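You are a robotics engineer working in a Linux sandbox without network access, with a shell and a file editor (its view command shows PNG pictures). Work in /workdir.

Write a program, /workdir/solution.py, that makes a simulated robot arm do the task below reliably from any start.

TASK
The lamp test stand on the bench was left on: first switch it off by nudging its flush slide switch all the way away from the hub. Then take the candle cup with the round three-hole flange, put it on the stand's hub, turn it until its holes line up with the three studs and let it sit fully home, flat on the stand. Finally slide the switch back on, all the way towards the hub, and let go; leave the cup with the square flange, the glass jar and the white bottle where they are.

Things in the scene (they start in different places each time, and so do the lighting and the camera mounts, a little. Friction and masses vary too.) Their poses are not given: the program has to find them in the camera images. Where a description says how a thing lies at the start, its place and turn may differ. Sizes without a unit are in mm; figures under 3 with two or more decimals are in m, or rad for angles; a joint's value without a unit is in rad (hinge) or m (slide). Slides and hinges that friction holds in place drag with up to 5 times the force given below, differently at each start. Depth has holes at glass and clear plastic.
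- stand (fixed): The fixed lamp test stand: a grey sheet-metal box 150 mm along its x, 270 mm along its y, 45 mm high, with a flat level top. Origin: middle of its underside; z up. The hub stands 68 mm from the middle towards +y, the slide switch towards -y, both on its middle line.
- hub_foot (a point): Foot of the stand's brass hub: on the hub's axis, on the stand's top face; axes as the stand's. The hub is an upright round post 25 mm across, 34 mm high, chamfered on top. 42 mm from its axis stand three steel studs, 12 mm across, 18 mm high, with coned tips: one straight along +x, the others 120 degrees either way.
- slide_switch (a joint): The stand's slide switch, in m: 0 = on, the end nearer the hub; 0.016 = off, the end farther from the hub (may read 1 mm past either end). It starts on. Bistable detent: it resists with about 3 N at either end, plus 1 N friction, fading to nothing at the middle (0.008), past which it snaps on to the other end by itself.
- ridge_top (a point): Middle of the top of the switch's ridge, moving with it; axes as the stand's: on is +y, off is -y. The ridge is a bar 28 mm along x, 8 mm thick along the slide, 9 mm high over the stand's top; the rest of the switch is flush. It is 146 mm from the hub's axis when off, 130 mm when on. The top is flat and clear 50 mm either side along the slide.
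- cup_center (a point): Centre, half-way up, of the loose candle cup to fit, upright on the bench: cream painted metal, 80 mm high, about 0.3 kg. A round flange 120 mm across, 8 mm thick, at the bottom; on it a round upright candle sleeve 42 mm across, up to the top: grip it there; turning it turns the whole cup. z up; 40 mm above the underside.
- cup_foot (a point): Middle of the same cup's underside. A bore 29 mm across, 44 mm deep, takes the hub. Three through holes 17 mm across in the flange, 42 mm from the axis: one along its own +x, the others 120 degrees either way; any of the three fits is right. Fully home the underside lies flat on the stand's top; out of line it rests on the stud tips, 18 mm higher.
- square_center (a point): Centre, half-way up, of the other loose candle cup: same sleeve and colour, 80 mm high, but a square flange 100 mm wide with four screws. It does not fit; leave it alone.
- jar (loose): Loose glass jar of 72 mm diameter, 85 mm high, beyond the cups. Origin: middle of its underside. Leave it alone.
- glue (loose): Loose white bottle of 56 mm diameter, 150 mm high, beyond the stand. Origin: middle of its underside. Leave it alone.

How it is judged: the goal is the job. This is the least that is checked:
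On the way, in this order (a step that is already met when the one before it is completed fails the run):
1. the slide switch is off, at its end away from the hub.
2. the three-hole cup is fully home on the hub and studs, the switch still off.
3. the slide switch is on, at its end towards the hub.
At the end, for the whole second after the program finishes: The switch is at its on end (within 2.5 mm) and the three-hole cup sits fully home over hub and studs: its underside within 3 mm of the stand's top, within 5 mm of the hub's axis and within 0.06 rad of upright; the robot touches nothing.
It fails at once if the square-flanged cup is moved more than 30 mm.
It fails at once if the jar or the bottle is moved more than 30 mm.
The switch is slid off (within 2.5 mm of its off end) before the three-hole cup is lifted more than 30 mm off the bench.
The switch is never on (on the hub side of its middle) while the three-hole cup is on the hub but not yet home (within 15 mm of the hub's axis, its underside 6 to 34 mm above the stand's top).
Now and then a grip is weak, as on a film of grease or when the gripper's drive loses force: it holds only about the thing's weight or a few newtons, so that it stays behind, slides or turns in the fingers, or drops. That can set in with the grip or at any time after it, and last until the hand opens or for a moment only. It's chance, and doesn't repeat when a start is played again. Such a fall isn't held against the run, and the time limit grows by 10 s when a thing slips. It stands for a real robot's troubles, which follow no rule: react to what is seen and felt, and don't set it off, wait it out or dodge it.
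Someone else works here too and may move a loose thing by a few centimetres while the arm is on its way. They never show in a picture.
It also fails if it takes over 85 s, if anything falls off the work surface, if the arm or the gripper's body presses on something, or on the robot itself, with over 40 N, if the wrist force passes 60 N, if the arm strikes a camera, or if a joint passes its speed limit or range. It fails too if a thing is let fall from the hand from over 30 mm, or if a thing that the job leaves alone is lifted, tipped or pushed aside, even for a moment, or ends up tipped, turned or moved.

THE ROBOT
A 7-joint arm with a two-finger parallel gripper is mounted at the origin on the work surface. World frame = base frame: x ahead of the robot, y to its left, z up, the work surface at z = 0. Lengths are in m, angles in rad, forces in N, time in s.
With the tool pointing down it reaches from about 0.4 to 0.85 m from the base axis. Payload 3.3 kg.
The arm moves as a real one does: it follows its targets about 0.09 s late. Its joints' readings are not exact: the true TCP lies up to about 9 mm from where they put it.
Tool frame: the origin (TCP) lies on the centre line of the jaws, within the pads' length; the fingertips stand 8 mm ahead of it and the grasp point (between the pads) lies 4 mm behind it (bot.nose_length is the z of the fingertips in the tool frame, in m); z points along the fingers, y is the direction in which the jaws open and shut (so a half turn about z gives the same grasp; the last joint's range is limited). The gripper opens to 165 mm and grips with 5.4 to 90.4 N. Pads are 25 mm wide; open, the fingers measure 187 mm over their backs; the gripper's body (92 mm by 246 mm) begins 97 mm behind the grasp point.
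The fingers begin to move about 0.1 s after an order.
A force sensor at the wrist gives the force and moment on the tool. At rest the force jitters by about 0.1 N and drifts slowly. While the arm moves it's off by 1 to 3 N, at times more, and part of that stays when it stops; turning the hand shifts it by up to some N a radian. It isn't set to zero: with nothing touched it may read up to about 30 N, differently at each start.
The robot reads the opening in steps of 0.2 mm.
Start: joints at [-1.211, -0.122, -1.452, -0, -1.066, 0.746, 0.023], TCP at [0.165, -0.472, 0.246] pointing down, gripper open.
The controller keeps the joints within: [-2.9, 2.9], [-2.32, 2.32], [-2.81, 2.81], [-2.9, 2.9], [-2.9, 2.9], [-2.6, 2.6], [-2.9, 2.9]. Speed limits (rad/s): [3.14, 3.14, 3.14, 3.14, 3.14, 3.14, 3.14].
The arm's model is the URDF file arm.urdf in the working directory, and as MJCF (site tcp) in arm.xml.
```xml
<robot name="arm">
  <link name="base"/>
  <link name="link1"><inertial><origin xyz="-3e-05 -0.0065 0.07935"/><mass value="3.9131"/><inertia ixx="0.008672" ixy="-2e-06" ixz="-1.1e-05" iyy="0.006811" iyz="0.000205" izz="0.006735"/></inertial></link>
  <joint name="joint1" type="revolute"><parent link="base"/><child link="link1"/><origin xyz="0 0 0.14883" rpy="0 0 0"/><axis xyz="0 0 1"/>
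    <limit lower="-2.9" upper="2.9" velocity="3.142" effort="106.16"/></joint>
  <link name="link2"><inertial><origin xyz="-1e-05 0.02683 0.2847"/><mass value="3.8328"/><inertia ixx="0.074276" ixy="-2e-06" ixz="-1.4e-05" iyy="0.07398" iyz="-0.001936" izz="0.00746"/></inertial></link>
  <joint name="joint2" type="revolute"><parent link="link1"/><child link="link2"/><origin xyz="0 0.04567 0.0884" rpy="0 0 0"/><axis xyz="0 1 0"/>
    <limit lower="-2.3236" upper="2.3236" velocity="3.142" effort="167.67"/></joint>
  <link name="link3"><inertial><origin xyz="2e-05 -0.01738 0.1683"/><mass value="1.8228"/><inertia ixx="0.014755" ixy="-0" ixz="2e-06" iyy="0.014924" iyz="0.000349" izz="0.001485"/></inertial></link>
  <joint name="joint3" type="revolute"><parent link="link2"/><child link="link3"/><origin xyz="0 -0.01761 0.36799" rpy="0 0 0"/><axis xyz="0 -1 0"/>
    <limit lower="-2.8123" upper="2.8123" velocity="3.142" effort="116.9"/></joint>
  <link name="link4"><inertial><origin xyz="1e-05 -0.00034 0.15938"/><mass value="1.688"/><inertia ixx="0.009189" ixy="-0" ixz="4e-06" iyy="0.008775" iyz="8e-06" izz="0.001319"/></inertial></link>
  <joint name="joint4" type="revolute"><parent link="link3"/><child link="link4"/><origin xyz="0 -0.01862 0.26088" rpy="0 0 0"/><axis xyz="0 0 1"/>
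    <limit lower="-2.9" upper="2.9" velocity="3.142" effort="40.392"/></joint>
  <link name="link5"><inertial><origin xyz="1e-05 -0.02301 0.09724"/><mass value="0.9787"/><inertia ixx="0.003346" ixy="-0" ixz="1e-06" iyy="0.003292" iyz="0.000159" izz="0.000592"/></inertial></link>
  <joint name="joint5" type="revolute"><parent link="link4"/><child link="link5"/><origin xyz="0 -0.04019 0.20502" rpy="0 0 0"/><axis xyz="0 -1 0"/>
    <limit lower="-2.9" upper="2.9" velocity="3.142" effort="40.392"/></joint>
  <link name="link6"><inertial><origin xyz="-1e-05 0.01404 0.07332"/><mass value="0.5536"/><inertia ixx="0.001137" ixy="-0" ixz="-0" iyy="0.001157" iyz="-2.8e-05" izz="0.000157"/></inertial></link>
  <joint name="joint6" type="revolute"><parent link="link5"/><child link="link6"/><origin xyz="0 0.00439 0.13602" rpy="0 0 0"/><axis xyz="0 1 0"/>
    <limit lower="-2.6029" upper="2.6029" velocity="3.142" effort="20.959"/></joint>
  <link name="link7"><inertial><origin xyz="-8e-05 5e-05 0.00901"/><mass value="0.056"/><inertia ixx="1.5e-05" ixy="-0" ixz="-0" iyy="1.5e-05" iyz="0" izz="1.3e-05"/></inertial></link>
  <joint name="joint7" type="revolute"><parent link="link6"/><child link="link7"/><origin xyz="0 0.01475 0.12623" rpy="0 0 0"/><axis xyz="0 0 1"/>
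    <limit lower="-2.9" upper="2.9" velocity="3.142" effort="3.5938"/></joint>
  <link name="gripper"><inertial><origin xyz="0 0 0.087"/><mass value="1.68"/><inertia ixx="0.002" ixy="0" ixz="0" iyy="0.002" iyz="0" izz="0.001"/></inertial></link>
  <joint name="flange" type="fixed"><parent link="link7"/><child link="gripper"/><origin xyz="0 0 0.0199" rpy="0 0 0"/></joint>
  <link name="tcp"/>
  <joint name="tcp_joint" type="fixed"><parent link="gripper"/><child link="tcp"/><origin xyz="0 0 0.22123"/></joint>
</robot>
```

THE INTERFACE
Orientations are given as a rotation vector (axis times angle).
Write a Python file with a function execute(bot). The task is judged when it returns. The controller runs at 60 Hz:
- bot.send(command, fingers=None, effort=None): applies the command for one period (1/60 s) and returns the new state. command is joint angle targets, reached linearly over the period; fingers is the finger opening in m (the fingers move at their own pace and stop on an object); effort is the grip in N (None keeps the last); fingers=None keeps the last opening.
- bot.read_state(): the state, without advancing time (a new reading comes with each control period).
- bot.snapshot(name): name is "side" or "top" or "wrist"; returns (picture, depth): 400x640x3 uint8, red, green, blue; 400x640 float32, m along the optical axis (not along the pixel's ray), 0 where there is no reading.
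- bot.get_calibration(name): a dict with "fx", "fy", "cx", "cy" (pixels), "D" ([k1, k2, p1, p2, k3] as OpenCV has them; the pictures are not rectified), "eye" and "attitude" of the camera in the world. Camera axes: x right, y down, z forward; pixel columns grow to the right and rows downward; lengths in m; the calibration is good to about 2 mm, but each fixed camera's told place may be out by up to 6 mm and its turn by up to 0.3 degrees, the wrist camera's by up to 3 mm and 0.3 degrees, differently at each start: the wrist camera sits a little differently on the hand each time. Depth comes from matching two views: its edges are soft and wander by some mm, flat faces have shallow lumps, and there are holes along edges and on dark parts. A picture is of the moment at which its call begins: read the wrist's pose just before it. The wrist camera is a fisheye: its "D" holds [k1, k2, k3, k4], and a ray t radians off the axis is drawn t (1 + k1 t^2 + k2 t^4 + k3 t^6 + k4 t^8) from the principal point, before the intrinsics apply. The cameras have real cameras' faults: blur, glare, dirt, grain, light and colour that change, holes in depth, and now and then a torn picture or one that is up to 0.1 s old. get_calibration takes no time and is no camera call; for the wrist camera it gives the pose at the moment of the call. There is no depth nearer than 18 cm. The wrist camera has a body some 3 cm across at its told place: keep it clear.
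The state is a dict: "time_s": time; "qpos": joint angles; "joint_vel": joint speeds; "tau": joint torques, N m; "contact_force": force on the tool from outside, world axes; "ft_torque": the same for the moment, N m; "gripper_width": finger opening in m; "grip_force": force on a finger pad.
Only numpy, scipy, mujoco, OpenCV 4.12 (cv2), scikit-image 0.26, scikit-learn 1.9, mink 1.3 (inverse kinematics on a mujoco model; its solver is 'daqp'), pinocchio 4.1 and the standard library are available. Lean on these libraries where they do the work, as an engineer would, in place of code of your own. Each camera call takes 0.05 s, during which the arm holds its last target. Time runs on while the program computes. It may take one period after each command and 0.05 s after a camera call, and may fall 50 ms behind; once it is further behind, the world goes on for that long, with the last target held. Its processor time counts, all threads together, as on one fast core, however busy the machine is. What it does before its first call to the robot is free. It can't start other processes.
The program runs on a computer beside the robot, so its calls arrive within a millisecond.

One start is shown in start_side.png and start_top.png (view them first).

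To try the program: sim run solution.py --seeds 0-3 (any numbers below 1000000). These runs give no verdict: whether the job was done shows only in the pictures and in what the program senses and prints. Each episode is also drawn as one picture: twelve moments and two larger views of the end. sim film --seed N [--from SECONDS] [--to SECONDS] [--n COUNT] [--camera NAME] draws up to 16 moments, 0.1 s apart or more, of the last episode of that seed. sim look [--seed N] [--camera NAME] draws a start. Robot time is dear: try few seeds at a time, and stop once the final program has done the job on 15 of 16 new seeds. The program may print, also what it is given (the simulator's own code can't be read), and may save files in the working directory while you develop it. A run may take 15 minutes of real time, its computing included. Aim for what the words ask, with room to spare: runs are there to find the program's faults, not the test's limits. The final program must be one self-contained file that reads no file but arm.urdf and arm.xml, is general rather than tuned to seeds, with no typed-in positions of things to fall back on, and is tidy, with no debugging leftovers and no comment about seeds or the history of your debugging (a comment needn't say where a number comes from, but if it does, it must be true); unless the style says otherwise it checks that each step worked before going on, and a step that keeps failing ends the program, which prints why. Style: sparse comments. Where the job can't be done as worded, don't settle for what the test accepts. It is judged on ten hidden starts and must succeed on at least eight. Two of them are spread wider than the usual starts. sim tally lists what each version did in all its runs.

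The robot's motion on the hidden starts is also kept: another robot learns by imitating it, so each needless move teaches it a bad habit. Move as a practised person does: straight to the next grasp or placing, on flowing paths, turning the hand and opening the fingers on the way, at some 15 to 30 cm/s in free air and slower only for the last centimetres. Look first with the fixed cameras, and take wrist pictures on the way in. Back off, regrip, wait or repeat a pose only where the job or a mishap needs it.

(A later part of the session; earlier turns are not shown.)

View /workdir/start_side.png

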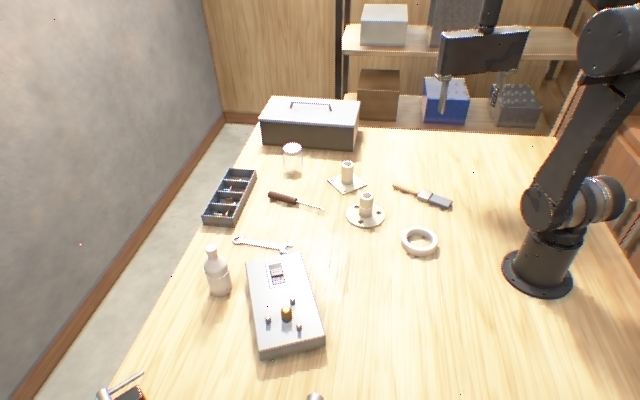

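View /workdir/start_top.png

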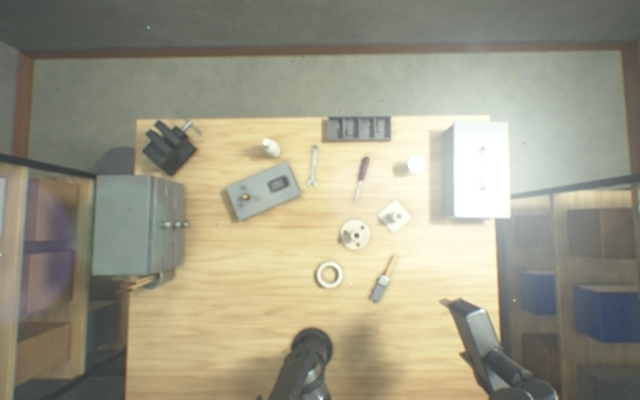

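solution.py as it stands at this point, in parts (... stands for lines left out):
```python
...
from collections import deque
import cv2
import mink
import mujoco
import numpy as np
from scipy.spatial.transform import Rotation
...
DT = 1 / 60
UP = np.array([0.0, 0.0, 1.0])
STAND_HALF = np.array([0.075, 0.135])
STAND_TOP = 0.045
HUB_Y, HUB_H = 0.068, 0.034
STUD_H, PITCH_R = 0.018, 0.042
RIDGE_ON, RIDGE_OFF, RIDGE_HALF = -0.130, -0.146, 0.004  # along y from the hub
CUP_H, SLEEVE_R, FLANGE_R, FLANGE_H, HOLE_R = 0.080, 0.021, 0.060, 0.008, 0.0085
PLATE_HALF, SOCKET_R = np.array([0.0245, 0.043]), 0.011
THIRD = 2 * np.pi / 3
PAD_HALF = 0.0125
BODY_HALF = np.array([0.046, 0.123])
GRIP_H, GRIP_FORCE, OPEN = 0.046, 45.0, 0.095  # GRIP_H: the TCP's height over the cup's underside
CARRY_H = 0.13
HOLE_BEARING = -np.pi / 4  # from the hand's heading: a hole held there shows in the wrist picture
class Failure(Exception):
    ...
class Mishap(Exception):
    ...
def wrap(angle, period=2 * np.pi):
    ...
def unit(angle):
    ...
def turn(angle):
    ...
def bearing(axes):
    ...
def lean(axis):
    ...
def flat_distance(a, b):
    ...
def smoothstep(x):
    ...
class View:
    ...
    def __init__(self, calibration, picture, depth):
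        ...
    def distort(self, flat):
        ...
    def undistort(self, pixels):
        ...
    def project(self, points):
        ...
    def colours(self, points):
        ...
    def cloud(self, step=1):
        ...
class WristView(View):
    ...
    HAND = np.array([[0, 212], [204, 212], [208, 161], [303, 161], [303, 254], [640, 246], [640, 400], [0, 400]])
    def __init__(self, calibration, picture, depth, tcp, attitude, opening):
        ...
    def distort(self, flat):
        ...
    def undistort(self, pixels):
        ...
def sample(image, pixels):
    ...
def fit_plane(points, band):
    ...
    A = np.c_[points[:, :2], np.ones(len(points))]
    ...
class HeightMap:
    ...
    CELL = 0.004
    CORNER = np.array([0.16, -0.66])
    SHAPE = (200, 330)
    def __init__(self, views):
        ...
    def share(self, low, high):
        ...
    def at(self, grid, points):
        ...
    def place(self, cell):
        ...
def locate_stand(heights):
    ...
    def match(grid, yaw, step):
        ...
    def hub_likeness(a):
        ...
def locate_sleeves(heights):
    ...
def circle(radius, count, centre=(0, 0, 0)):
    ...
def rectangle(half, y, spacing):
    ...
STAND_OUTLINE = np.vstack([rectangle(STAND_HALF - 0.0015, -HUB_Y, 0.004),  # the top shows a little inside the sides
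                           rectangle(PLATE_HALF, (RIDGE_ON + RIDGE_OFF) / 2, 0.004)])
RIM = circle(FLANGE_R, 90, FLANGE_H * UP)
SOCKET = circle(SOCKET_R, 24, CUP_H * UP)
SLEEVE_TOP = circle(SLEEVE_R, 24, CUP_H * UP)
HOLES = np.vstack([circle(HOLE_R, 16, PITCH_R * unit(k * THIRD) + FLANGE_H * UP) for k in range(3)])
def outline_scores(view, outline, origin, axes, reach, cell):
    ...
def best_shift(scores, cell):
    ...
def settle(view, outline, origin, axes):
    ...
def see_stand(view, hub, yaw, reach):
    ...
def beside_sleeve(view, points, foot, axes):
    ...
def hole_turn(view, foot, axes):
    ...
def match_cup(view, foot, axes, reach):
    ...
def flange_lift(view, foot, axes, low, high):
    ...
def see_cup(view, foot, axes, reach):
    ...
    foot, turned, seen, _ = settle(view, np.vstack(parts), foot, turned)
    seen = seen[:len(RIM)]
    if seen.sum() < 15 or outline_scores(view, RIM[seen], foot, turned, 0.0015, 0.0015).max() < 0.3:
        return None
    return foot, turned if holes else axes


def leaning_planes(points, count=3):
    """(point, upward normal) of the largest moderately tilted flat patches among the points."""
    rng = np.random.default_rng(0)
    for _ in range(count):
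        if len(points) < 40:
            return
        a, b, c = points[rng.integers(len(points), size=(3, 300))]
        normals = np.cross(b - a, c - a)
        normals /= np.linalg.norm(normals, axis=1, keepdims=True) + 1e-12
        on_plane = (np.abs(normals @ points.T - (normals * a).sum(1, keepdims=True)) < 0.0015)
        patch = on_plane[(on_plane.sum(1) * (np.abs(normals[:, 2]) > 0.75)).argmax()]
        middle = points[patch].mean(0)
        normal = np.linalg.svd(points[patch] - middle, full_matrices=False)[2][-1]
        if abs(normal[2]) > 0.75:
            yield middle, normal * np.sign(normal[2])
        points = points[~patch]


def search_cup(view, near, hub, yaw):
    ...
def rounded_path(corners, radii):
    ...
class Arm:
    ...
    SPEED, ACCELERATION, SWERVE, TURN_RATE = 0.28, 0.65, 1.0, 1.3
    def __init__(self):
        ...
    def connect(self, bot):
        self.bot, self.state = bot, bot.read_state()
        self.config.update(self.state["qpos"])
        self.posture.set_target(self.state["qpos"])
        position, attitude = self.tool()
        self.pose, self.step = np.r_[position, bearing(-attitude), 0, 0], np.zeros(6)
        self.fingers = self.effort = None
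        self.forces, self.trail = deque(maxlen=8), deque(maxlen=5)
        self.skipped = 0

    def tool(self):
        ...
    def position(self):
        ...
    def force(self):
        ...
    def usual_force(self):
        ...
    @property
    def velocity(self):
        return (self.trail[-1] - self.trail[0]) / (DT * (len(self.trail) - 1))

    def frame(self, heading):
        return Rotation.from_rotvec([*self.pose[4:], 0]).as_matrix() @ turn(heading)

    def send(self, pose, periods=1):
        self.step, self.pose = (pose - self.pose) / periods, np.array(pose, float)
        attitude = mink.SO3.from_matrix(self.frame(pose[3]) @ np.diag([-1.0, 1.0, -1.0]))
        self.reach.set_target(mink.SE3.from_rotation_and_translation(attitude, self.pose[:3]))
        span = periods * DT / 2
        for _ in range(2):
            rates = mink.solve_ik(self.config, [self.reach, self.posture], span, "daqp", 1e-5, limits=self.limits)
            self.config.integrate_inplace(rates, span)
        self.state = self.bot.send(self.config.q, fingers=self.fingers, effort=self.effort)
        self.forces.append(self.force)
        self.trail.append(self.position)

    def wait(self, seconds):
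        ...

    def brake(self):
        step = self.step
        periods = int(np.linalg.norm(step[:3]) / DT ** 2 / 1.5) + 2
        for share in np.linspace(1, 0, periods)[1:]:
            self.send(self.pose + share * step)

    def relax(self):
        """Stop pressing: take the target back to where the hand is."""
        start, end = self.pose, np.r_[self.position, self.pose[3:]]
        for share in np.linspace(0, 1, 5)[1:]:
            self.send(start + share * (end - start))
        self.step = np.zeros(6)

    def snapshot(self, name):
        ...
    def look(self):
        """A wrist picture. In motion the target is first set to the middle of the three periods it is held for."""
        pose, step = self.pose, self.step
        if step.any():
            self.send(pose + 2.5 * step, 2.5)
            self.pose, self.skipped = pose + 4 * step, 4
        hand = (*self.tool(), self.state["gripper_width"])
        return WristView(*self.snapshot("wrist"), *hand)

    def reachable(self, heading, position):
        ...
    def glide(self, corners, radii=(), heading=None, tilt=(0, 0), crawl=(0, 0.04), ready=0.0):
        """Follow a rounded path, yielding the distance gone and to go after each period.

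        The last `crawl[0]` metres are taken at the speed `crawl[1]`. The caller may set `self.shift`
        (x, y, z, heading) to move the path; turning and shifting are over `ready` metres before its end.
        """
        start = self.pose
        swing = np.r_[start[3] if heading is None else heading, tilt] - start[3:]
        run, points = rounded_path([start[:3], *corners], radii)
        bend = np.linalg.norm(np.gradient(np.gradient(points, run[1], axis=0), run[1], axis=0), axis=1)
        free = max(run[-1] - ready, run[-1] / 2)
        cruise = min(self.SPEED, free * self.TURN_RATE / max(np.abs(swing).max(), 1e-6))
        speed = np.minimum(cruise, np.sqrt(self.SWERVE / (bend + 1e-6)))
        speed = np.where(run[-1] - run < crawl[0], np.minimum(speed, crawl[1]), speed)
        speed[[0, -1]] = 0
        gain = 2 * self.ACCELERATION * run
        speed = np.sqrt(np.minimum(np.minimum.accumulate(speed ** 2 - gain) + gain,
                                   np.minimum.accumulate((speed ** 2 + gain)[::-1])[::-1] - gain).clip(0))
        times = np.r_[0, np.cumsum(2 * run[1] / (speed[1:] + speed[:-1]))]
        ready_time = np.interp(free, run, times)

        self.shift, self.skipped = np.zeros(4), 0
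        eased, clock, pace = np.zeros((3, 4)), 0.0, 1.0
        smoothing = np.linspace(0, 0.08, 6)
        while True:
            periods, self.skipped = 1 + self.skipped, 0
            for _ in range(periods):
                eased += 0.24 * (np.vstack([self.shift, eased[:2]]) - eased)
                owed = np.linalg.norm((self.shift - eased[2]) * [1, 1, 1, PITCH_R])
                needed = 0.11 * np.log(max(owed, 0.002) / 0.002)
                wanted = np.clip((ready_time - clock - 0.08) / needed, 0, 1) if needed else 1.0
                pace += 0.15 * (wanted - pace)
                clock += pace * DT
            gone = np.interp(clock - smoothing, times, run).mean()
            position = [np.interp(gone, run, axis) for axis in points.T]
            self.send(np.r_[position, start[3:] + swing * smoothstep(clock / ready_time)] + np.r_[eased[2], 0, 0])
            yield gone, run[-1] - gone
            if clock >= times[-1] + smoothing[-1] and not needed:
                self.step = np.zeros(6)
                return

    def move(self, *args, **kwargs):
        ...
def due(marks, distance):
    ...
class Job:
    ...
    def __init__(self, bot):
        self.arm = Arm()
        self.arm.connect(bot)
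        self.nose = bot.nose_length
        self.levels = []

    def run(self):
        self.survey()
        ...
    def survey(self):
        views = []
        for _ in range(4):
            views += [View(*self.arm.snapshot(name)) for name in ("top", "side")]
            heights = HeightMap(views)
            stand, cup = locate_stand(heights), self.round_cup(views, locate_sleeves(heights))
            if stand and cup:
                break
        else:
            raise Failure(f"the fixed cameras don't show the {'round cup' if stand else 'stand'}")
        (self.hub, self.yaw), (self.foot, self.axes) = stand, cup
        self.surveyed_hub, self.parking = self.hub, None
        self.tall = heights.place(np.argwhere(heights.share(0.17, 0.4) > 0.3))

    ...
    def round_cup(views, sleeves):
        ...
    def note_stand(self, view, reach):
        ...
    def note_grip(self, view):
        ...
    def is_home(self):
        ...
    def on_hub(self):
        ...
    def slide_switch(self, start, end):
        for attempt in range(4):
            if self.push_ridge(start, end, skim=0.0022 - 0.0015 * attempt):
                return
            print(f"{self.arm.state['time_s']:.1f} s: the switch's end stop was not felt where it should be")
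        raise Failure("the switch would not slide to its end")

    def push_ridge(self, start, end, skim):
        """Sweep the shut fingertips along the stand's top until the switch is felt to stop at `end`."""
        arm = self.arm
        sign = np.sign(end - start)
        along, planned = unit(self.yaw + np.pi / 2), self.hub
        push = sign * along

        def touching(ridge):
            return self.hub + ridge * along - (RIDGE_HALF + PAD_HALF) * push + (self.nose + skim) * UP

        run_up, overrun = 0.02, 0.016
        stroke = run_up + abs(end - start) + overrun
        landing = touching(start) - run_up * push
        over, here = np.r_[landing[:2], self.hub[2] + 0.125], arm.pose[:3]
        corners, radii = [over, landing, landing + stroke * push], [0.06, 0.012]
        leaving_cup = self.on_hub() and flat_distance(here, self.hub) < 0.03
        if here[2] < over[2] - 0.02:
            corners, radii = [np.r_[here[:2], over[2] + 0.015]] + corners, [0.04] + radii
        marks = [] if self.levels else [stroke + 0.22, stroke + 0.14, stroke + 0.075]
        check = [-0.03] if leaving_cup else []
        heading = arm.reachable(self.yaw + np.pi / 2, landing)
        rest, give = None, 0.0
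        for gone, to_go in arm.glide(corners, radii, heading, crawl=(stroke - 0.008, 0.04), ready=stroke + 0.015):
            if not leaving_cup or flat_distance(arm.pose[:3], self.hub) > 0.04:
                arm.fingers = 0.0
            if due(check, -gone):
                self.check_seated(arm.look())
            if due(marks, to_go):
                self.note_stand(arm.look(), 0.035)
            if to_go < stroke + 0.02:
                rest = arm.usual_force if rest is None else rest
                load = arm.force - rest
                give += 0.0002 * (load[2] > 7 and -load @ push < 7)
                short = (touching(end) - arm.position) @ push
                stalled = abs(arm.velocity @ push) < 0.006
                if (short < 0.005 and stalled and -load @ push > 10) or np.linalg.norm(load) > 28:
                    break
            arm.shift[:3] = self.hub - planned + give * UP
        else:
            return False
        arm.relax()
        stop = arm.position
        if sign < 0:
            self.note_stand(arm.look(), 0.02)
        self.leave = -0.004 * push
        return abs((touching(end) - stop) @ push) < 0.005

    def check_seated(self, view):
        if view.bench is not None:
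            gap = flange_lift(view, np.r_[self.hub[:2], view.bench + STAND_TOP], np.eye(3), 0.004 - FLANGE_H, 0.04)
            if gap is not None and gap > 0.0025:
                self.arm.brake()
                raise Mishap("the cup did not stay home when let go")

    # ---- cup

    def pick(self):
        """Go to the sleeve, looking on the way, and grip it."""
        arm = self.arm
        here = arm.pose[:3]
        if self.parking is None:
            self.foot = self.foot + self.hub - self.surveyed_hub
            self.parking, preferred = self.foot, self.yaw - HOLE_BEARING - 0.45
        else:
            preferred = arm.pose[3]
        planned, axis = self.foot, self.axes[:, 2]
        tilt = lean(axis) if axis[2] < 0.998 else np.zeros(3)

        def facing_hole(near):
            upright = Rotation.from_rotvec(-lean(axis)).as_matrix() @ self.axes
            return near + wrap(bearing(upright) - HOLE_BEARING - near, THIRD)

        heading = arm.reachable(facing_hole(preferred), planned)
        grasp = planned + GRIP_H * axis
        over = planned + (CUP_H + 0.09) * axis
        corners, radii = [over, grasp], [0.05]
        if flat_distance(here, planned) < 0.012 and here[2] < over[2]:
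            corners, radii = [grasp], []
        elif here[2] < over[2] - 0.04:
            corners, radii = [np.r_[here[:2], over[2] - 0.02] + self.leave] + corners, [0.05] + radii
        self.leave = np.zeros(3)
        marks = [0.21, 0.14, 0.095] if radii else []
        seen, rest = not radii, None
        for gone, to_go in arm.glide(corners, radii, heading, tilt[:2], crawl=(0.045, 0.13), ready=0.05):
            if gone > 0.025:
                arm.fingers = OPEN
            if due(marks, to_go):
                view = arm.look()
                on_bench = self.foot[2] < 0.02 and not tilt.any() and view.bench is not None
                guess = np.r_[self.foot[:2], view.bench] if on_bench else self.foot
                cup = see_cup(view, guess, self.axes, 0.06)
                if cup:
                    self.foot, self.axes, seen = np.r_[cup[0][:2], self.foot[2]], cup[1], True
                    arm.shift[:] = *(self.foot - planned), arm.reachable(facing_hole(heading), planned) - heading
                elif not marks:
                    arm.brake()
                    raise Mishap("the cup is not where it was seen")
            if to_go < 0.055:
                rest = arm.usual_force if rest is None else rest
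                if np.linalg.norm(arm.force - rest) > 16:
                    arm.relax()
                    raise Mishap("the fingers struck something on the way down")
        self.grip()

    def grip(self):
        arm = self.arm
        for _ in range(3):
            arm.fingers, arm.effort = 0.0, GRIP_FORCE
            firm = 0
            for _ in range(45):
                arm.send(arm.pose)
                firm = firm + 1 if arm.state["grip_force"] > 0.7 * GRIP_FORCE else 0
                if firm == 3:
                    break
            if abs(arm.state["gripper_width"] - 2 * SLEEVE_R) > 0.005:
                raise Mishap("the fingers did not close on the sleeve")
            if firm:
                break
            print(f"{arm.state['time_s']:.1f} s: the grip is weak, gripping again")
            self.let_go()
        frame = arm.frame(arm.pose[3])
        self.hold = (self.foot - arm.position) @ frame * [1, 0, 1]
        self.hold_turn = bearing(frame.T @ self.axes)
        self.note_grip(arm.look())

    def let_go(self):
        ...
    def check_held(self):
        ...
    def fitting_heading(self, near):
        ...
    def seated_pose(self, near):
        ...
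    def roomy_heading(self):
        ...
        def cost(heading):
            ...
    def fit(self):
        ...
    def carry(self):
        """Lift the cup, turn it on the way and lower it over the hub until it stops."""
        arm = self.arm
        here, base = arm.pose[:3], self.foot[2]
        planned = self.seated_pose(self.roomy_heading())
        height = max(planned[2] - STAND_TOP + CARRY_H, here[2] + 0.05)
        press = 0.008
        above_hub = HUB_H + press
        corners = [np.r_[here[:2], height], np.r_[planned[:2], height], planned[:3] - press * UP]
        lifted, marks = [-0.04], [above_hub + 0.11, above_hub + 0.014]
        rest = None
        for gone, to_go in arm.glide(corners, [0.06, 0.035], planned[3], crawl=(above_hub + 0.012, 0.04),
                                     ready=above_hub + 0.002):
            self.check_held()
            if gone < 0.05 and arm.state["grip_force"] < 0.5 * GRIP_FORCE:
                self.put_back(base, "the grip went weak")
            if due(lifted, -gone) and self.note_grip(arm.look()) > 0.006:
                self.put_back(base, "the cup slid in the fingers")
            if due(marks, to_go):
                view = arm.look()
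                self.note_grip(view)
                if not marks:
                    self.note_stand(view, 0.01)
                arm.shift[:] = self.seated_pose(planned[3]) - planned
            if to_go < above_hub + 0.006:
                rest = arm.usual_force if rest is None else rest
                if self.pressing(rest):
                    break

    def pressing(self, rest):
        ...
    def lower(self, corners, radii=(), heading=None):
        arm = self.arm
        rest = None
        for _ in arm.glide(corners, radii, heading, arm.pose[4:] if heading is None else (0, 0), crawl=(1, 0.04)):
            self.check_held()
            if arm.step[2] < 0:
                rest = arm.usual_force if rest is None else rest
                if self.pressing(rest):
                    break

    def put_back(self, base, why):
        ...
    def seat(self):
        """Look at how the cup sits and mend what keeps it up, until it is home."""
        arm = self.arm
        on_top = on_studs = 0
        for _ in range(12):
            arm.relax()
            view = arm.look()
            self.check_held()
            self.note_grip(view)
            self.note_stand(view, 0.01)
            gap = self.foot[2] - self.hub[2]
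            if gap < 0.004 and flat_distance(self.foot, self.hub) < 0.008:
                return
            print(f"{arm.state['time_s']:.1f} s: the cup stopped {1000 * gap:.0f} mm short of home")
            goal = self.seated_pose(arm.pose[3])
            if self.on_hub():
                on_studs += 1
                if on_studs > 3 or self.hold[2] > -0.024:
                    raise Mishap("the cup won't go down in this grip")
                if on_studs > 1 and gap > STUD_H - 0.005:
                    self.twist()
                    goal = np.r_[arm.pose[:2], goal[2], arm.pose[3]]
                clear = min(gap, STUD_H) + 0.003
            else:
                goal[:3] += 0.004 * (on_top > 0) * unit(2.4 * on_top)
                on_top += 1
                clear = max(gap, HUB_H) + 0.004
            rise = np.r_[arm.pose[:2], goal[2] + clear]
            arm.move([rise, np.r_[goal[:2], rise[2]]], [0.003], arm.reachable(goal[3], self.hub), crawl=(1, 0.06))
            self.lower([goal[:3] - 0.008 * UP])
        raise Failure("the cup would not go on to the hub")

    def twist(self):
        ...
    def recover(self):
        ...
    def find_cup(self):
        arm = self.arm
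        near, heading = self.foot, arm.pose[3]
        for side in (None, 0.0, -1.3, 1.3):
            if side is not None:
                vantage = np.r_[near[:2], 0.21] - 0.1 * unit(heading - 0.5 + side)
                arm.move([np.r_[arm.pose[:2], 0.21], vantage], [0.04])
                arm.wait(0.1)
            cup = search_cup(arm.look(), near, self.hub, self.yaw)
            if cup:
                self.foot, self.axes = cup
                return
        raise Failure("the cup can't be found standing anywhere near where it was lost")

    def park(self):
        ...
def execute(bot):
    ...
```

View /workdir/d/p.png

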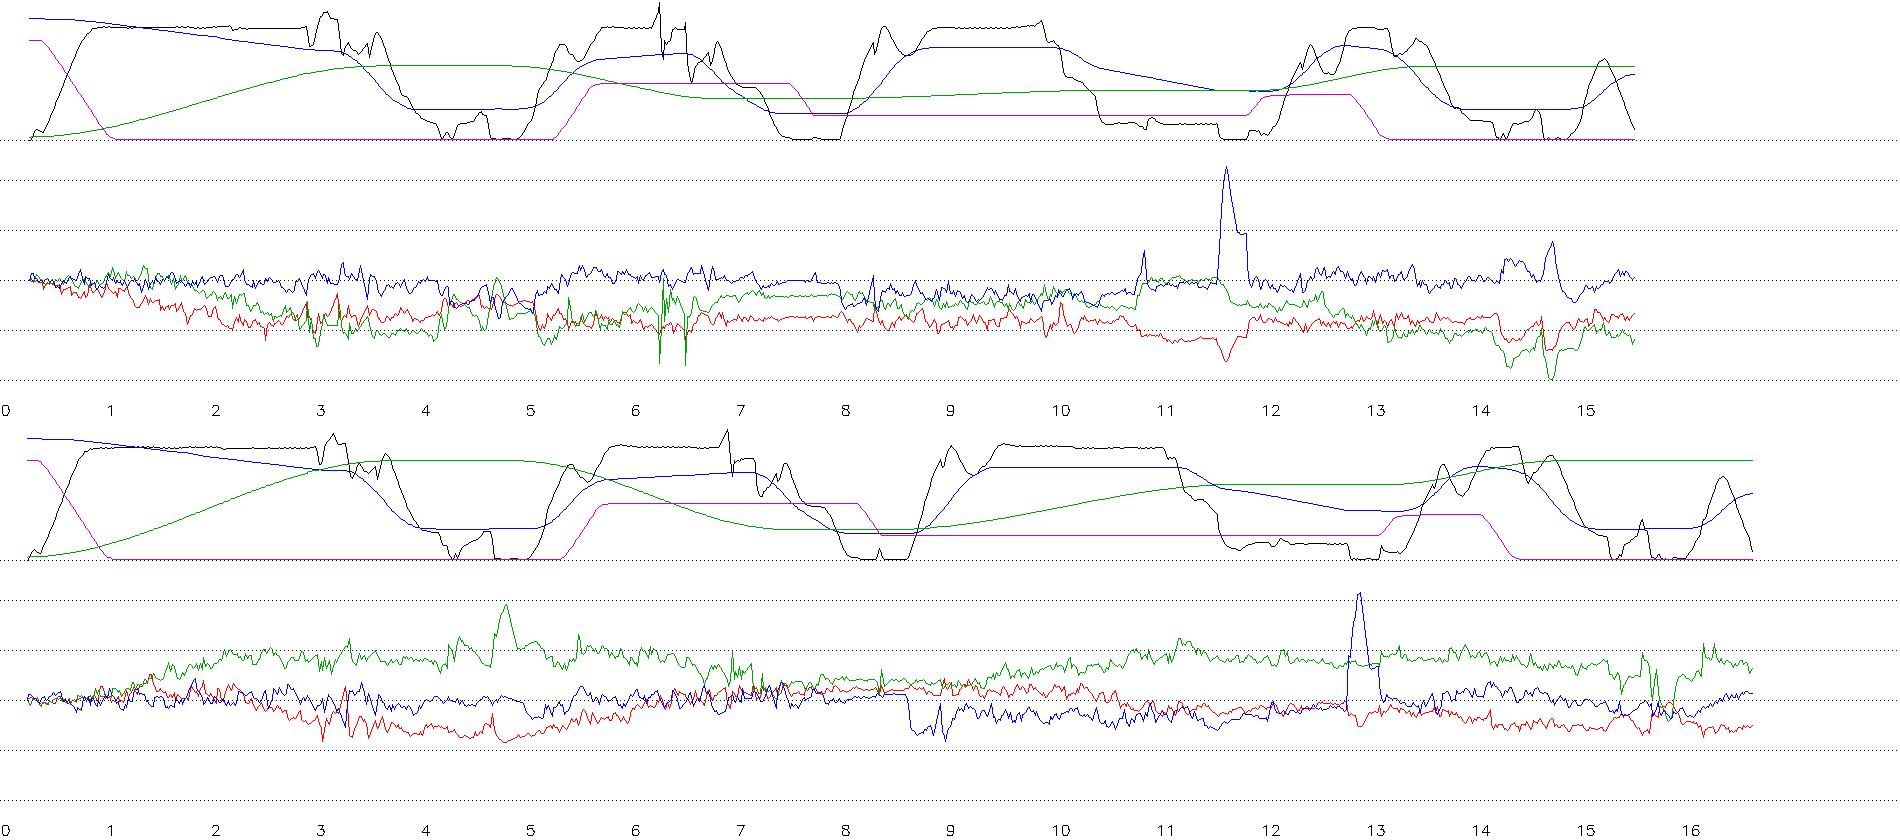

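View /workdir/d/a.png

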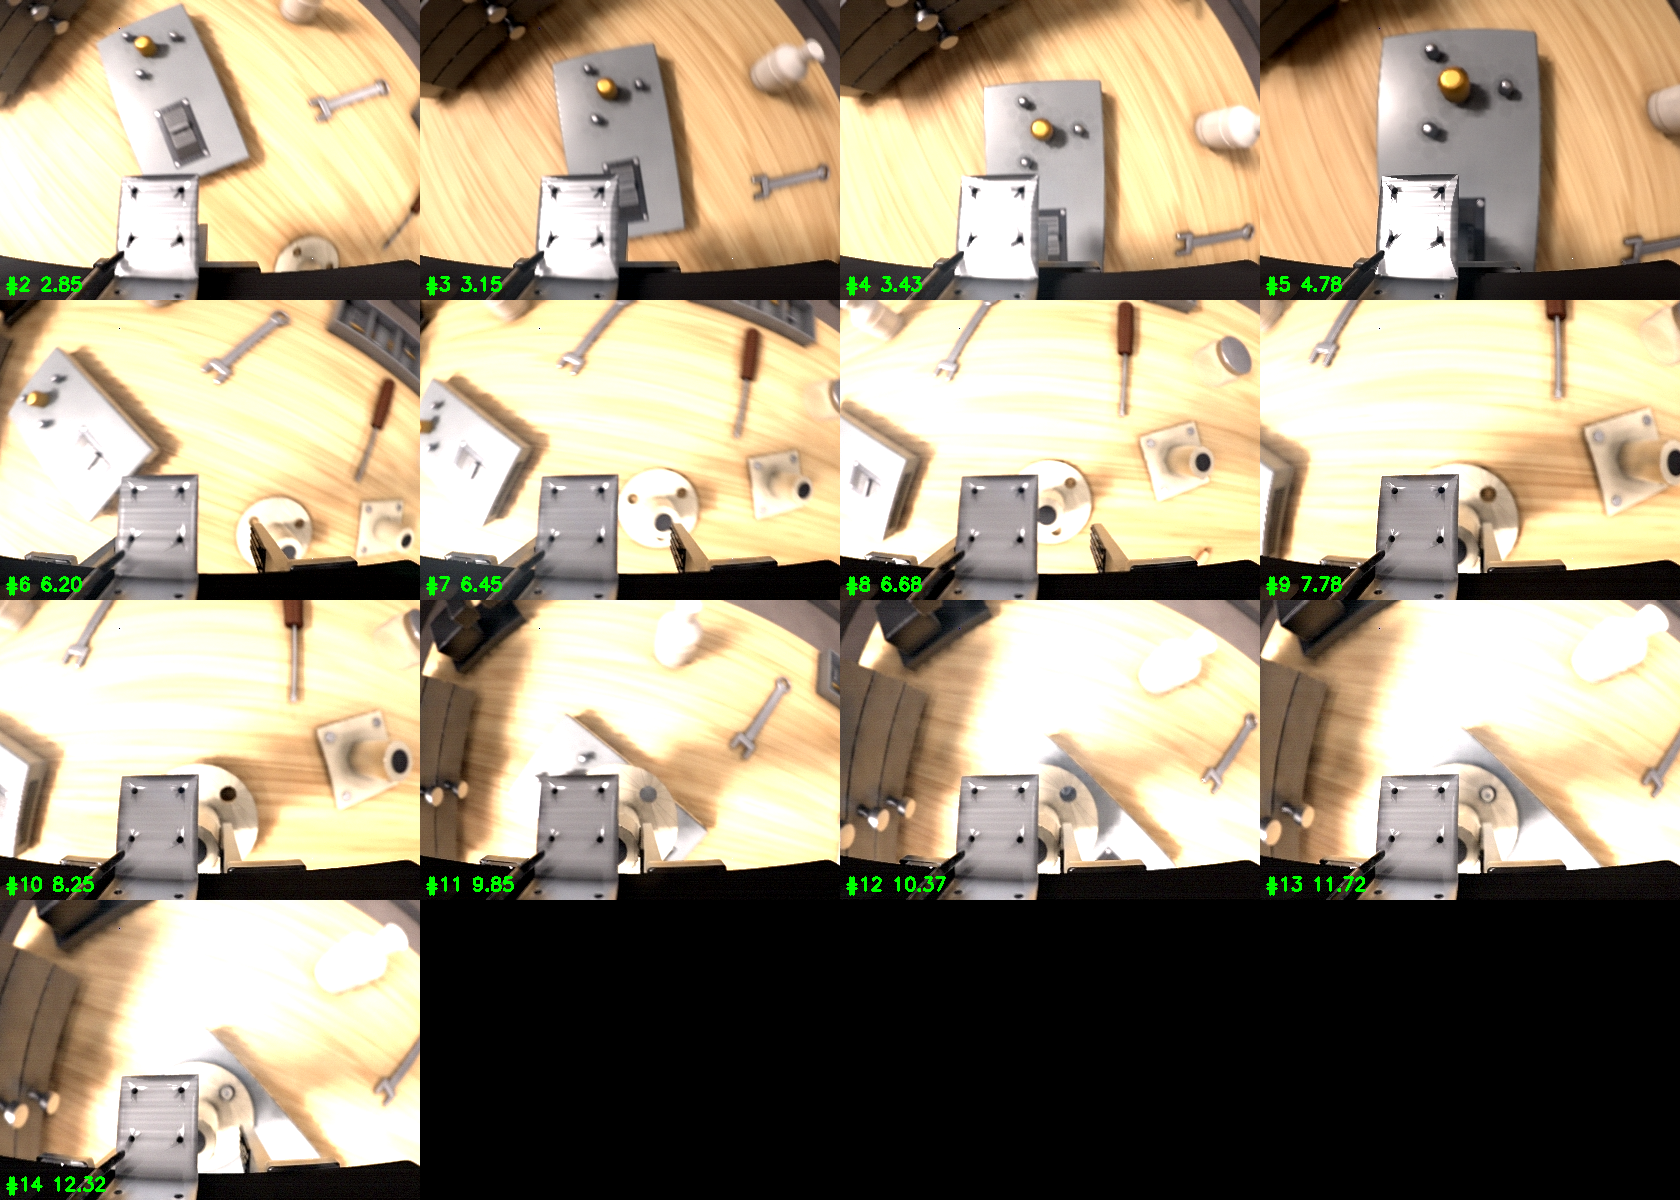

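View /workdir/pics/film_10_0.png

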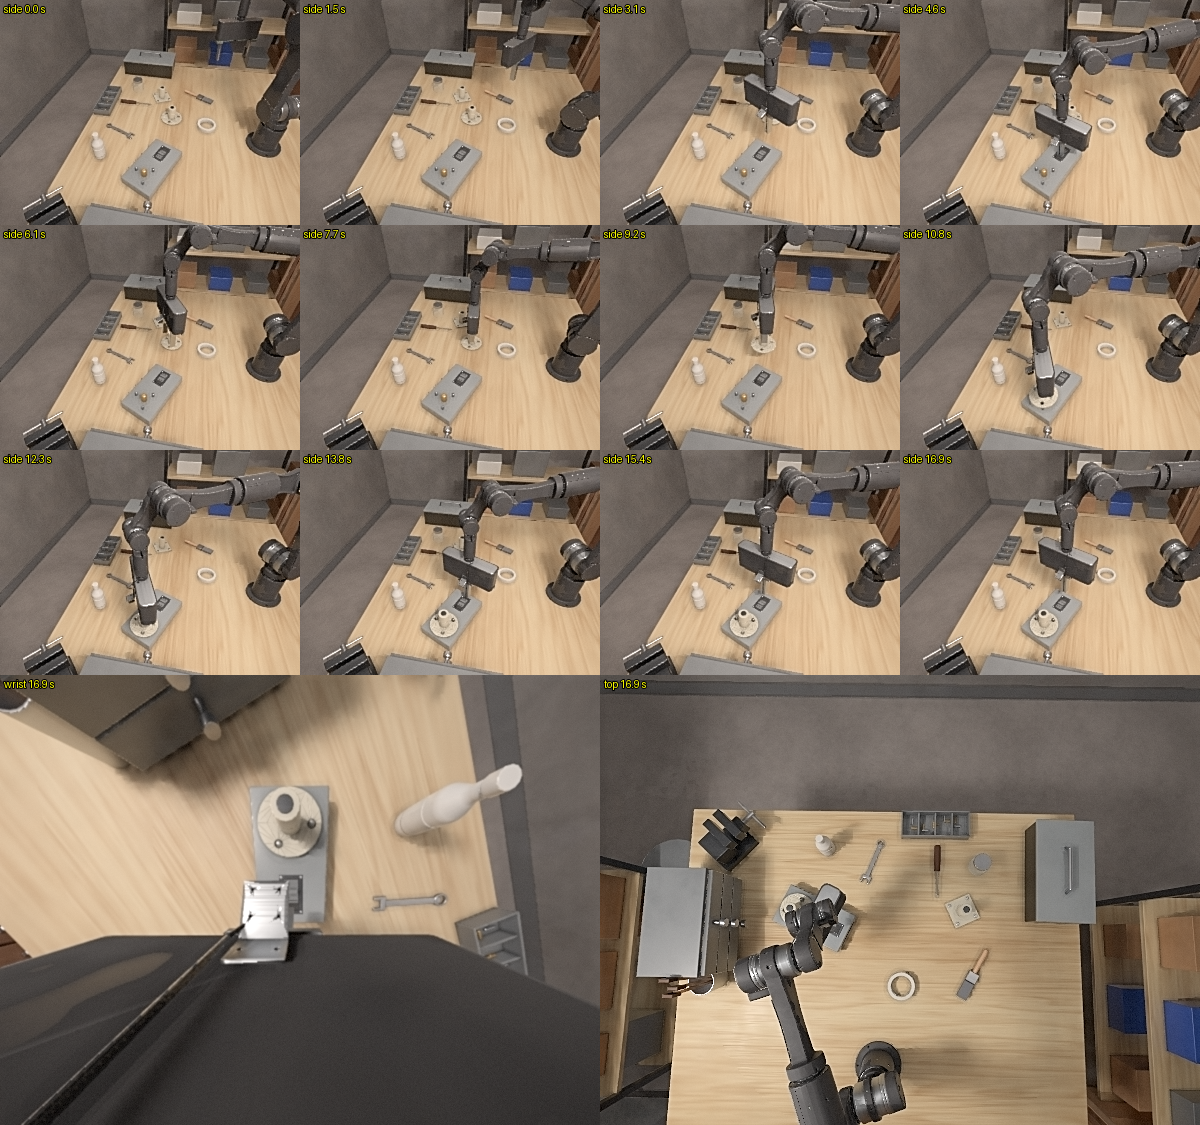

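```bash
cd /workdir; python - <<'E'
s=open('solution.py').read()
def R(a,b,n=1):
    global s
    assert s.count(a)>=1,a
    s=s.replace(a,b) if n==0 else s.replace(a,b,n)
R('''        self.skipped = 0

    def tool''','''        self.led = False

    def tool''')
R('''    def send(self, pose, periods=1):
        self.step,''','''    def send(self, pose, lead=False):
        periods, self.led = 2.5 if lead or self.led else 1, lead
        self.step,''')
R('''        pose, step = self.pose, self.step
        if step.any():
            self.send(pose + 2.5 * step, 2.5)
            self.pose, self.skipped = pose + 4 * step, 4
''','''        if self.step.any():
            self.send(self.pose + 2.5 * self.step, lead=True)
''')
R("self.shift, self.skipped = np.zeros(4), 0","self.shift = np.zeros(4)")
R('''            periods, self.skipped = 1 + self.skipped, 0
            for _ in range(periods):''','''            for _ in range(5 if self.led else 1):''')
R('''            self.send(self.pose + share * step)
''','''            self.send(self.pose + share * step)
''')
R('''    def relax(self):
        """Stop pressing: take the target back to where the hand is."""
        start, end = self.pose, np.r_[self.position, self.pose[3:]]''','''    def relax(self, back=0.0):
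        """Stop pressing: take the target back to where the hand is."""
        start, end = self.pose, np.r_[self.position + back, self.pose[3:]]''')
a=s.index("    def push_ridge"); b=s.index("    def check_seated")
s=s[:a]+'''    def push_ridge(self, start, end, skim):
        """Sweep the shut fingertips along the stand's top until the switch is felt to stop at `end`."""
        arm = self.arm
        along = unit(self.yaw + np.pi / 2)
        push = np.sign(end - start) * along
        unfelt = self.felt_hub is None

        def touching(ridge):
            hub = self.hub if unfelt else self.felt_hub
            return hub + ridge * along - (RIDGE_HALF + PAD_HALF) * push + (self.nose + skim) * UP

        run_up, overrun = 0.02, 0.018
        stroke = run_up + abs(end - start) + overrun
        planned = touching(start)
        landing = planned - run_up * push
        over, here = np.r_[landing[:2], self.hub[2] + 0.125], arm.pose[:3]
        corners, radii = [over, landing, landing + stroke * push], [0.06, 0.012]
        if here[2] < over[2] - 0.02:
            corners, radii = [np.r_[here[:2], over[2] + 0.015]] + corners, [0.04] + radii
        leaving_cup = flat_distance(here, self.hub) < 0.03
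        stand_looks = [stroke + 0.22, stroke + 0.14, stroke + 0.075] if unfelt else []
        cup_looks = [-0.03] if leaving_cup else []
        heading = arm.reachable(self.yaw + np.pi / 2, landing)
        rest, give = None, 0.0
        for gone, to_go in arm.glide(corners, radii, heading, crawl=(stroke - 0.008, 0.04), ready=stroke + 0.015):
            if flat_distance(arm.pose[:3], self.hub) > 0.04:
                arm.fingers = 0.0
            if due(cup_looks, -gone):
                self.check_seated(arm.look())
            if due(stand_looks, to_go):
                self.note_stand(arm.look(), 0.035)
            if to_go < stroke + 0.02:
                rest = arm.usual_force if rest is None else rest
                load = arm.force - rest
                give += 0.0002 * (load[2] > 7 and -load @ push < 5)
                near_end = (touching(end) - arm.position) @ push < 0.005
                stalled = abs(arm.velocity @ push) < 0.006 and -load @ push > 11
                if (near_end and stalled) or np.linalg.norm(load) > 28:
                    break
            arm.shift[:3] = touching(start) - planned + give * UP
        else:
            return False
        arm.relax(-0.001 * push)
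        if unfelt:
            self.note_stand(arm.look(), 0.02)
        beyond = (arm.position - touching(end)) @ push
        if not (-0.005 if unfelt else -0.003) < beyond < 0.008:
            return False
        if unfelt:
            self.felt_hub = self.hub + beyond * push
        return True

'''+s[b:]
R("        self.levels = []\n","        self.levels = []\n        self.felt_hub = None  # where the switch's end stop says the hub is\n        self.parking = None  # where the cup stood on the bench\n")
R("self.surveyed_hub, self.parking = self.hub, None","self.surveyed_hub = self.hub")
R('''        if self.parking is None:
            self.foot''','''        first = self.parking is None
        if first:
            self.foot''')
R(" + self.leave] + corners","] + corners")
R("        self.leave = np.zeros(3)\n","")
R("        seen, rest = not radii, None\n","        rest = None\n")
R('''crawl=(0.045, 0.13), ready=0.05):
            if gone > 0.025:
                arm.fingers = OPEN''','''crawl=crawl, ready=0.05):
            if gone > 0.025:
                arm.fingers, arm.effort = OPEN if to_go > 0.006 else 0.0, GRIP_FORCE''')
R("        marks = [0.21, 0.14, 0.095] if radii else []\n","        marks = [0.21, 0.14, 0.095] if radii else []\n        crawl = (0.05, 0.13 if first else 0.07)\n")
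R("self.foot, self.axes, seen = np.r_[cup[0][:2], self.foot[2]], cup[1], True","self.foot, self.axes = np.r_[cup[0][:2], self.foot[2]], cup[1]")
R("                elif not marks:\n","                elif first and not marks and not sleeve_stands(view, guess):\n")
R('''def leaning_planes''','''def sleeve_stands(view, foot):
    """Whether the picture or the depth shows an upright sleeve at `foot`."""
    local = view.points - foot
    top = (np.hypot(local[:, 0], local[:, 1]) < SLEEVE_R) & (np.abs(local[:, 2] - CUP_H) < 0.006)
    return top.sum() > 25 or outline_scores(view, SOCKET, foot, np.eye(3), 0.006, 0.0015).max() > 0.3


def leaning_planes''')
R('''            firm = 0
            for _ in range(45):
                arm.send(arm.pose)
                firm = firm + 1 if arm.state["grip_force"] > 0.7 * GRIP_FORCE else 0
                if firm == 3:
                    break
''','''            widths = deque(maxlen=4)
            for _ in range(50):
                arm.send(arm.pose)
                widths.append(arm.state["gripper_width"])
                if len(widths) == 4 and np.ptp(widths) < 0.0007 and widths[-1] < 2 * SLEEVE_R + 0.005:
                    break
''')
R("            if firm:\n",'            if arm.state["grip_force"] > 0.5 * GRIP_FORCE:\n')
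R('''        rest = None
        for gone, to_go in arm.glide(corners, [0.06, 0.035]''','''        rest, at_start = None, arm.usual_force
        for gone, to_go in arm.glide(corners, [0.06, 0.035]''')
R('''            if to_go < above_hub + 0.006:
                rest = arm.usual_force if rest is None else rest
                if self.pressing(rest):
                    break
''','''            if to_go < above_hub + 0.008:
                rest = arm.usual_force if rest is None else rest
                if self.pressing(rest):
                    break
            elif np.linalg.norm(arm.force - at_start) > 32:
                break
''')
R('''            goal = self.seated_pose(arm.pose[3])
''','''            if flat_distance(self.foot, self.hub) > 0.03:
                self.carry()
                continue
            goal = self.seated_pose(arm.pose[3])
''')
R('''        raise Failure("the cup can't be found''','''        views = [View(*arm.snapshot(name)) for name in ("top", "side")]
        cup = self.round_cup(views, locate_sleeves(HeightMap(views)))
        if not cup:
            raise Failure("the cup can't be found standing anywhere")
        self.foot, self.axes = cup[0] + self.hub - self.surveyed_hub, cup[1]
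        XX''')
s=s[:s.index("        XX")]+s[s.index("\n    def park"):]
open('solution.py','w').write(s)
E
cat solution.py dev_tail.py > dev.py; sim run dev.py --seeds 2-7
```

```text
seed 2: ran (16.7 s, 0.13 s of it while the program computed)
  peaks (forces smoothed over 0.04 s; joint_speed as a share of its limit): {'wrist_N': 23.44, 'joint_speed': 0.42}; upsets: ['candle_cup was moved 19 mm at 5.8 s']
  printed:
    DONE 15.40
    0.10 #1 survey [482.4 121.5  45. ] -21.0 cup [ 598. -386.    0.] 46.6
    2.18 #2 note_stand [477.9 120.8  49.1] -20.3
    2.48 #3 note_stand [480.7 120.6  49.1] -21.1
    2.75 #4 note_stand [481.3 120.9  49.2] -21.1
    4.12 #5 note_stand [482.  119.5  49.4] -21.2
    4.12 #5 push_ridge True [  -0.3 -127.     9.9]
    5.92 #6 see_cup [ 610.5 -391.     4.9] 45.8
    6.17 #7 see_cup [ 610.8 -389.9    5.1] 46.8
    6.40 #8 see_cup [ 611.2 -389.8    5.3] 46.0
    7.35 #9 note_grip slid -0.9 hold [  1.3   1.1 -45.1] -45.0 rel [ 131.1 -509.1  -44.1] -52.9
    7.82 #10 note_grip slid 0.2 hold [  0.9   1.  -45.3] -44.5 rel [ 128.  -507.3  -18.6] -50.5
    9.73 #11 note_grip slid -0.6 hold [  1.1   0.9 -44.7] -44.3 rel [ 23.4 -84.4  88.5] -8.2
    10.27 #12 note_grip slid 0.2 hold [  1.3   0.8 -44.9] -44.3 rel [-0.3  1.3 54.7] -1.0
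    10.27 #12 note_stand [481.3 122.9  49.5] -21.3
    11.60 #13 note_grip slid -0.4 hold [  1.2   0.7 -44.5] -44.8 rel [-1.2  0.1  0.4] -0.5
    11.60 #13 note_stand [481.9 123.3  49.5] -21.3
    14.65 #14 push_ridge True [  -0.4 -147.5    9.4]
    d/s_482_121.pk
seed 3: ran (16.15 s, 0.17 s of it while the program computed)
  peaks (forces smoothed over 0.04 s; joint_speed as a share of its limit): {'wrist_N': 22.88, 'joint_speed': 0.38}; upsets: ['candle_cup was moved 25 mm at 1.8 s']
  printed:
    DONE 14.85
    0.10 #1 survey [485.3 277.8  45. ] 4.0 cup [ 530. -110.    0.] -33.0
    2.77 #2 note_stand [487.2 280.4  52.4] 4.5
    3.05 #3 note_stand [487.8 281.1  52.5] 4.2
    3.33 #4 note_stand [487.9 281.3  52.6] 4.2
    4.72 #5 note_stand [489.1 280.2  52.6] 4.2
    4.72 #5 push_ridge True [  -1.3 -128.9   10.2]
    5.95 #6 see_cup [519.8 -80.6   7.7] -35.2
    6.20 #7 see_cup [520.3 -81.4   7.7] -34.7
    6.43 #8 see_cup [520.8 -81.7   7.7] -35.1
    7.38 #9 note_grip slid 0.3 hold [  0.9   1.4 -46.4] -44.3 rel [  32.7 -360.2  -45.3] -38.6
    7.85 #10 note_grip slid 0.2 hold [  0.5   1.4 -46.6] -44.0 rel [  29.1 -359.7  -18.6] -36.3
    9.20 #11 note_grip slid -0.3 hold [  1.2   1.4 -46.3] -44.8 rel [  7.  -86.   86.6] -9.9
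    9.72 #12 note_grip slid 0.1 hold [  1.3   1.4 -46.4] -45.0 rel [-0.2  1.4 55.6] -1.5
    9.72 #12 note_stand [488.5 283.4  52.7] 4.2
    11.08 #13 note_grip slid -0.3 hold [  1.    1.2 -46.1] -45.1 rel [-0.3 -0.3  0. ] -0.1
    11.08 #13 note_stand [489.1 283.7  52.8] 4.1
    14.10 #14 push_ridge True [  -1.5 -149.3    9.4]
    d/s_485_277.pk
seed 4: ran (15.96 s, 0.19 s of it while the program computed)
  peaks (forces smoothed over 0.04 s; joint_speed as a share of its limit): {'wrist_N': 19.5, 'joint_speed': 0.38}
  printed:
    DONE 14.66
    0.10 #1 survey [567.5 153.   45. ] -22.0 cup [ 550. -210.    0.] -7.5
    2.49 #2 note_stand [570.6 158.3  48.3] -21.4
    2.79 #3 note_stand [569.9 158.4  48.4] -21.7
    3.06 #4 note_stand [570.8 157.7  48.5] -22.0
    4.47 #5 note_stand [571.9 156.7  48.5] -21.6
    4.47 #5 push_ridge True [  -0.9 -129.9   10.5]
    5.64 #6 see_cup [ 554.3 -202.5    3.5] -6.0
    5.89 #7 see_cup [ 554.1 -203.9    3.6] -5.4
    6.12 #8 see_cup [ 554.5 -204.2    3.7] -6.3
    7.09 #9 note_grip slid -0.0 hold [  0.9   1.5 -46.1] -44.4 rel [ -16.9 -359.4  -45. ] 15.9
    7.56 #10 note_grip slid 0.3 hold [  0.7   1.9 -46.4] -44.2 rel [ -20.9 -357.9  -18.9] 15.4
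    8.91 #11 note_grip slid -0.5 hold [  0.3   1.3 -45.9] -44.8 rel [ -4.4 -83.8  87.3] 3.5
    9.43 #12 note_grip slid 0.1 hold [  0.6   1.1 -45.9] -44.4 rel [ 0.4  1.9 55.4] 1.2
    9.43 #12 note_stand [571.9 158.6  48.6] -22.3
    10.78 #13 note_grip slid -0.2 hold [  1.    1.3 -45.7] -44.3 rel [ 0.5 -0.2  0.3] 0.1
    10.78 #13 note_stand [572.2 157.9  48.8] -22.6
    13.91 #14 push_ridge True [  -0.4 -148.2   10.4]
    d/s_567_153.pk
seed 5: ran (17.22 s, 0.17 s of it while the program computed)
  peaks (forces smoothed over 0.04 s; joint_speed as a share of its limit): {'wrist_N': 18.02, 'joint_speed': 0.37}
  printed:
    DONE 15.92
    0.10 #1 survey [651.  260.8  45. ] -11.0 cup [ 562. -218.    0.] 9.0
    2.98 #2 note_stand [653.7 266.8  51. ] -10.9
    3.27 #3 note_stand [653.7 267.2  51.1] -11.6
    3.55 #4 note_stand [653.  267.6  51.3] -11.9
    5.00 #5 note_stand [654.7 266.4  51.3] -12.0
    5.00 #5 push_ridge True [   0.5 -131.    10.3]
    6.57 #6 see_cup NONE
    6.82 #7 see_cup [ 565.2 -210.1    6.1] 8.4
    7.05 #8 see_cup [ 565.8 -210.5    6.1] 8.6
    8.00 #9 note_grip slid 0.7 hold [  0.2   1.  -46.8] -44.8 rel [ -89.  -476.4  -45.7] 20.8
    8.47 #10 note_grip slid 0.4 hold [  0.1   1.4 -47.2] -44.8 rel [ -92.6 -475.1  -19.6] 20.1
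    10.25 #11 note_grip slid -0.6 hold [ -0.1   0.5 -46.6] -44.6 rel [-15.5 -87.2  87.7] 4.0
    10.78 #12 note_grip slid 0.2 hold [ -0.2   0.3 -46.7] -44.6 rel [-0.1  1.5 55. ] 0.7
    10.78 #12 note_stand [654.9 268.2  51.3] -11.8
    12.13 #13 note_grip slid -0.3 hold [  0.1   0.7 -46.4] -45.2 rel [ 0.5 -0.6  0. ] -0.7
    12.13 #13 note_stand [655.4 267.8  51.3] -11.1
    15.17 #14 push_ridge True [  -1.  -149.5    9.8]
    d/s_650_260.pk
seed 6: ran (16.47 s, 0.18 s of it while the program computed)
  peaks (forces smoothed over 0.04 s; joint_speed as a share of its limit): {'wrist_N': 21.99, 'joint_speed': 0.43}
  printed:
    DONE 15.17
    0.10 #1 survey [446.3 161.5  45. ] -7.0 cup [ 598. -294.    0.] -22.5
    2.32 #2 note_stand [447.2 163.1  52.9] -6.2
    2.62 #3 note_stand [447.8 163.6  53. ] -6.4
    2.88 #4 note_stand [448.  163.8  53.1] -6.6
    4.28 #5 note_stand [449.9 162.2  53.1] -6.4
    4.28 #5 push_ridge True [  -3.1 -128.5   10. ]
    5.90 #6 see_cup [ 601.4 -291.3    8.7] -23.5
    6.15 #7 see_cup [ 601.5 -291.8    8.8] -23.4
    6.38 #8 see_cup [ 601.7 -291.8    9. ] -23.3
    7.33 #9 note_grip slid -0.5 hold [  0.8   0.2 -45.6] -44.1 rel [ 152.8 -453.8  -44.5] -15.9
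    7.80 #10 note_grip slid 0.4 hold [  0.9   0.9 -46. ] -44.7 rel [ 149.2 -451.8  -19. ] -15.9
    9.57 #11 note_grip slid -0.9 hold [  1.    0.5 -45.1] -44.7 rel [ 28.8 -78.3  88.5] -3.3
    10.08 #12 note_grip slid 0.1 hold [  1.    0.4 -45.3] -44.9 rel [-0.1  1.6 55.3] -0.4
    10.08 #12 note_stand [449.6 165.6  53.2] -7.6
    11.42 #13 note_grip slid -0.2 hold [  0.9   0.4 -45.1] -44.9 rel [-0.4 -0.9  0. ] -0.0
    11.42 #13 note_stand [449.7 164.2  53.2] -7.8
    14.42 #14 push_ridge True [  -0.7 -147.5    9.4]
    d/s_446_161.pk
seed 7: ran (16.67 s, 0.22 s of it while the program computed)
  peaks (forces smoothed over 0.04 s; joint_speed as a share of its limit): {'wrist_N': 21.55, 'joint_speed': 0.36}
  printed:
    DONE 15.37
    0.10 #1 survey [626.5 168.   45. ] -14.0 cup [ 538. -274.    0.] 45.0
    2.70 #2 note_stand [626.9 171.9  50.9] -13.8
    3.00 #3 note_stand [627.4 171.5  50.9] -14.1
    3.27 #4 note_stand [627.7 171.3  51. ] -14.2
    4.68 #5 note_stand [628.4 170.7  51.2] -14.1
    4.68 #5 push_ridge True [  -0.5 -129.1    9.8]
    6.13 #6 see_cup [ 537.5 -269.6    6.1] 44.0
    6.38 #7 see_cup [ 537.7 -270.2    6.1] 43.8
    6.62 #8 see_cup [ 538.1 -270.6    6.2] 43.8
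    7.57 #9 note_grip slid 0.0 hold [  1.1   2.  -46.1] -44.6 rel [ -88. -440.  -45.] 58.3
    8.03 #10 note_grip slid 0.2 hold [  0.7   1.9 -46.3] -44.1 rel [ -91.1 -438.3  -18.5] -58.6
    9.68 #11 note_grip slid -0.3 hold [  1.6   2.1 -46. ] -44.9 rel [-16.9 -85.9  87.2] -12.8
    10.22 #12 note_grip slid 0.2 hold [  1.6   2.1 -46.2] -45.1 rel [-0.   1.1 54.2] -1.8
    10.22 #12 note_stand [628.7 172.2  51.4] -14.1
    11.57 #13 note_grip slid -0.4 hold [  1.4   1.9 -45.8] -45.0 rel [-0.3  0.9  0.3] 0.1
    11.57 #13 note_stand [629.2 172.6  51.5] -14.1
    14.62 #14 push_ridge True [  -1.7 -148.2    9.2]
    d/s_626_167.pk
seed 2 drawn, picture: /workdir/pics/film_16_2.png
seed 3 drawn, picture: /workdir/pics/film_16_3.png
seed 4 drawn, picture: /workdir/pics/film_16_4.png
seed 5 drawn, picture: /workdir/pics/film_16_5.png
seed 6 drawn, picture: /workdir/pics/film_16_6.png
seed 7 drawn, picture: /workdir/pics/film_16_7.png
6 run
```

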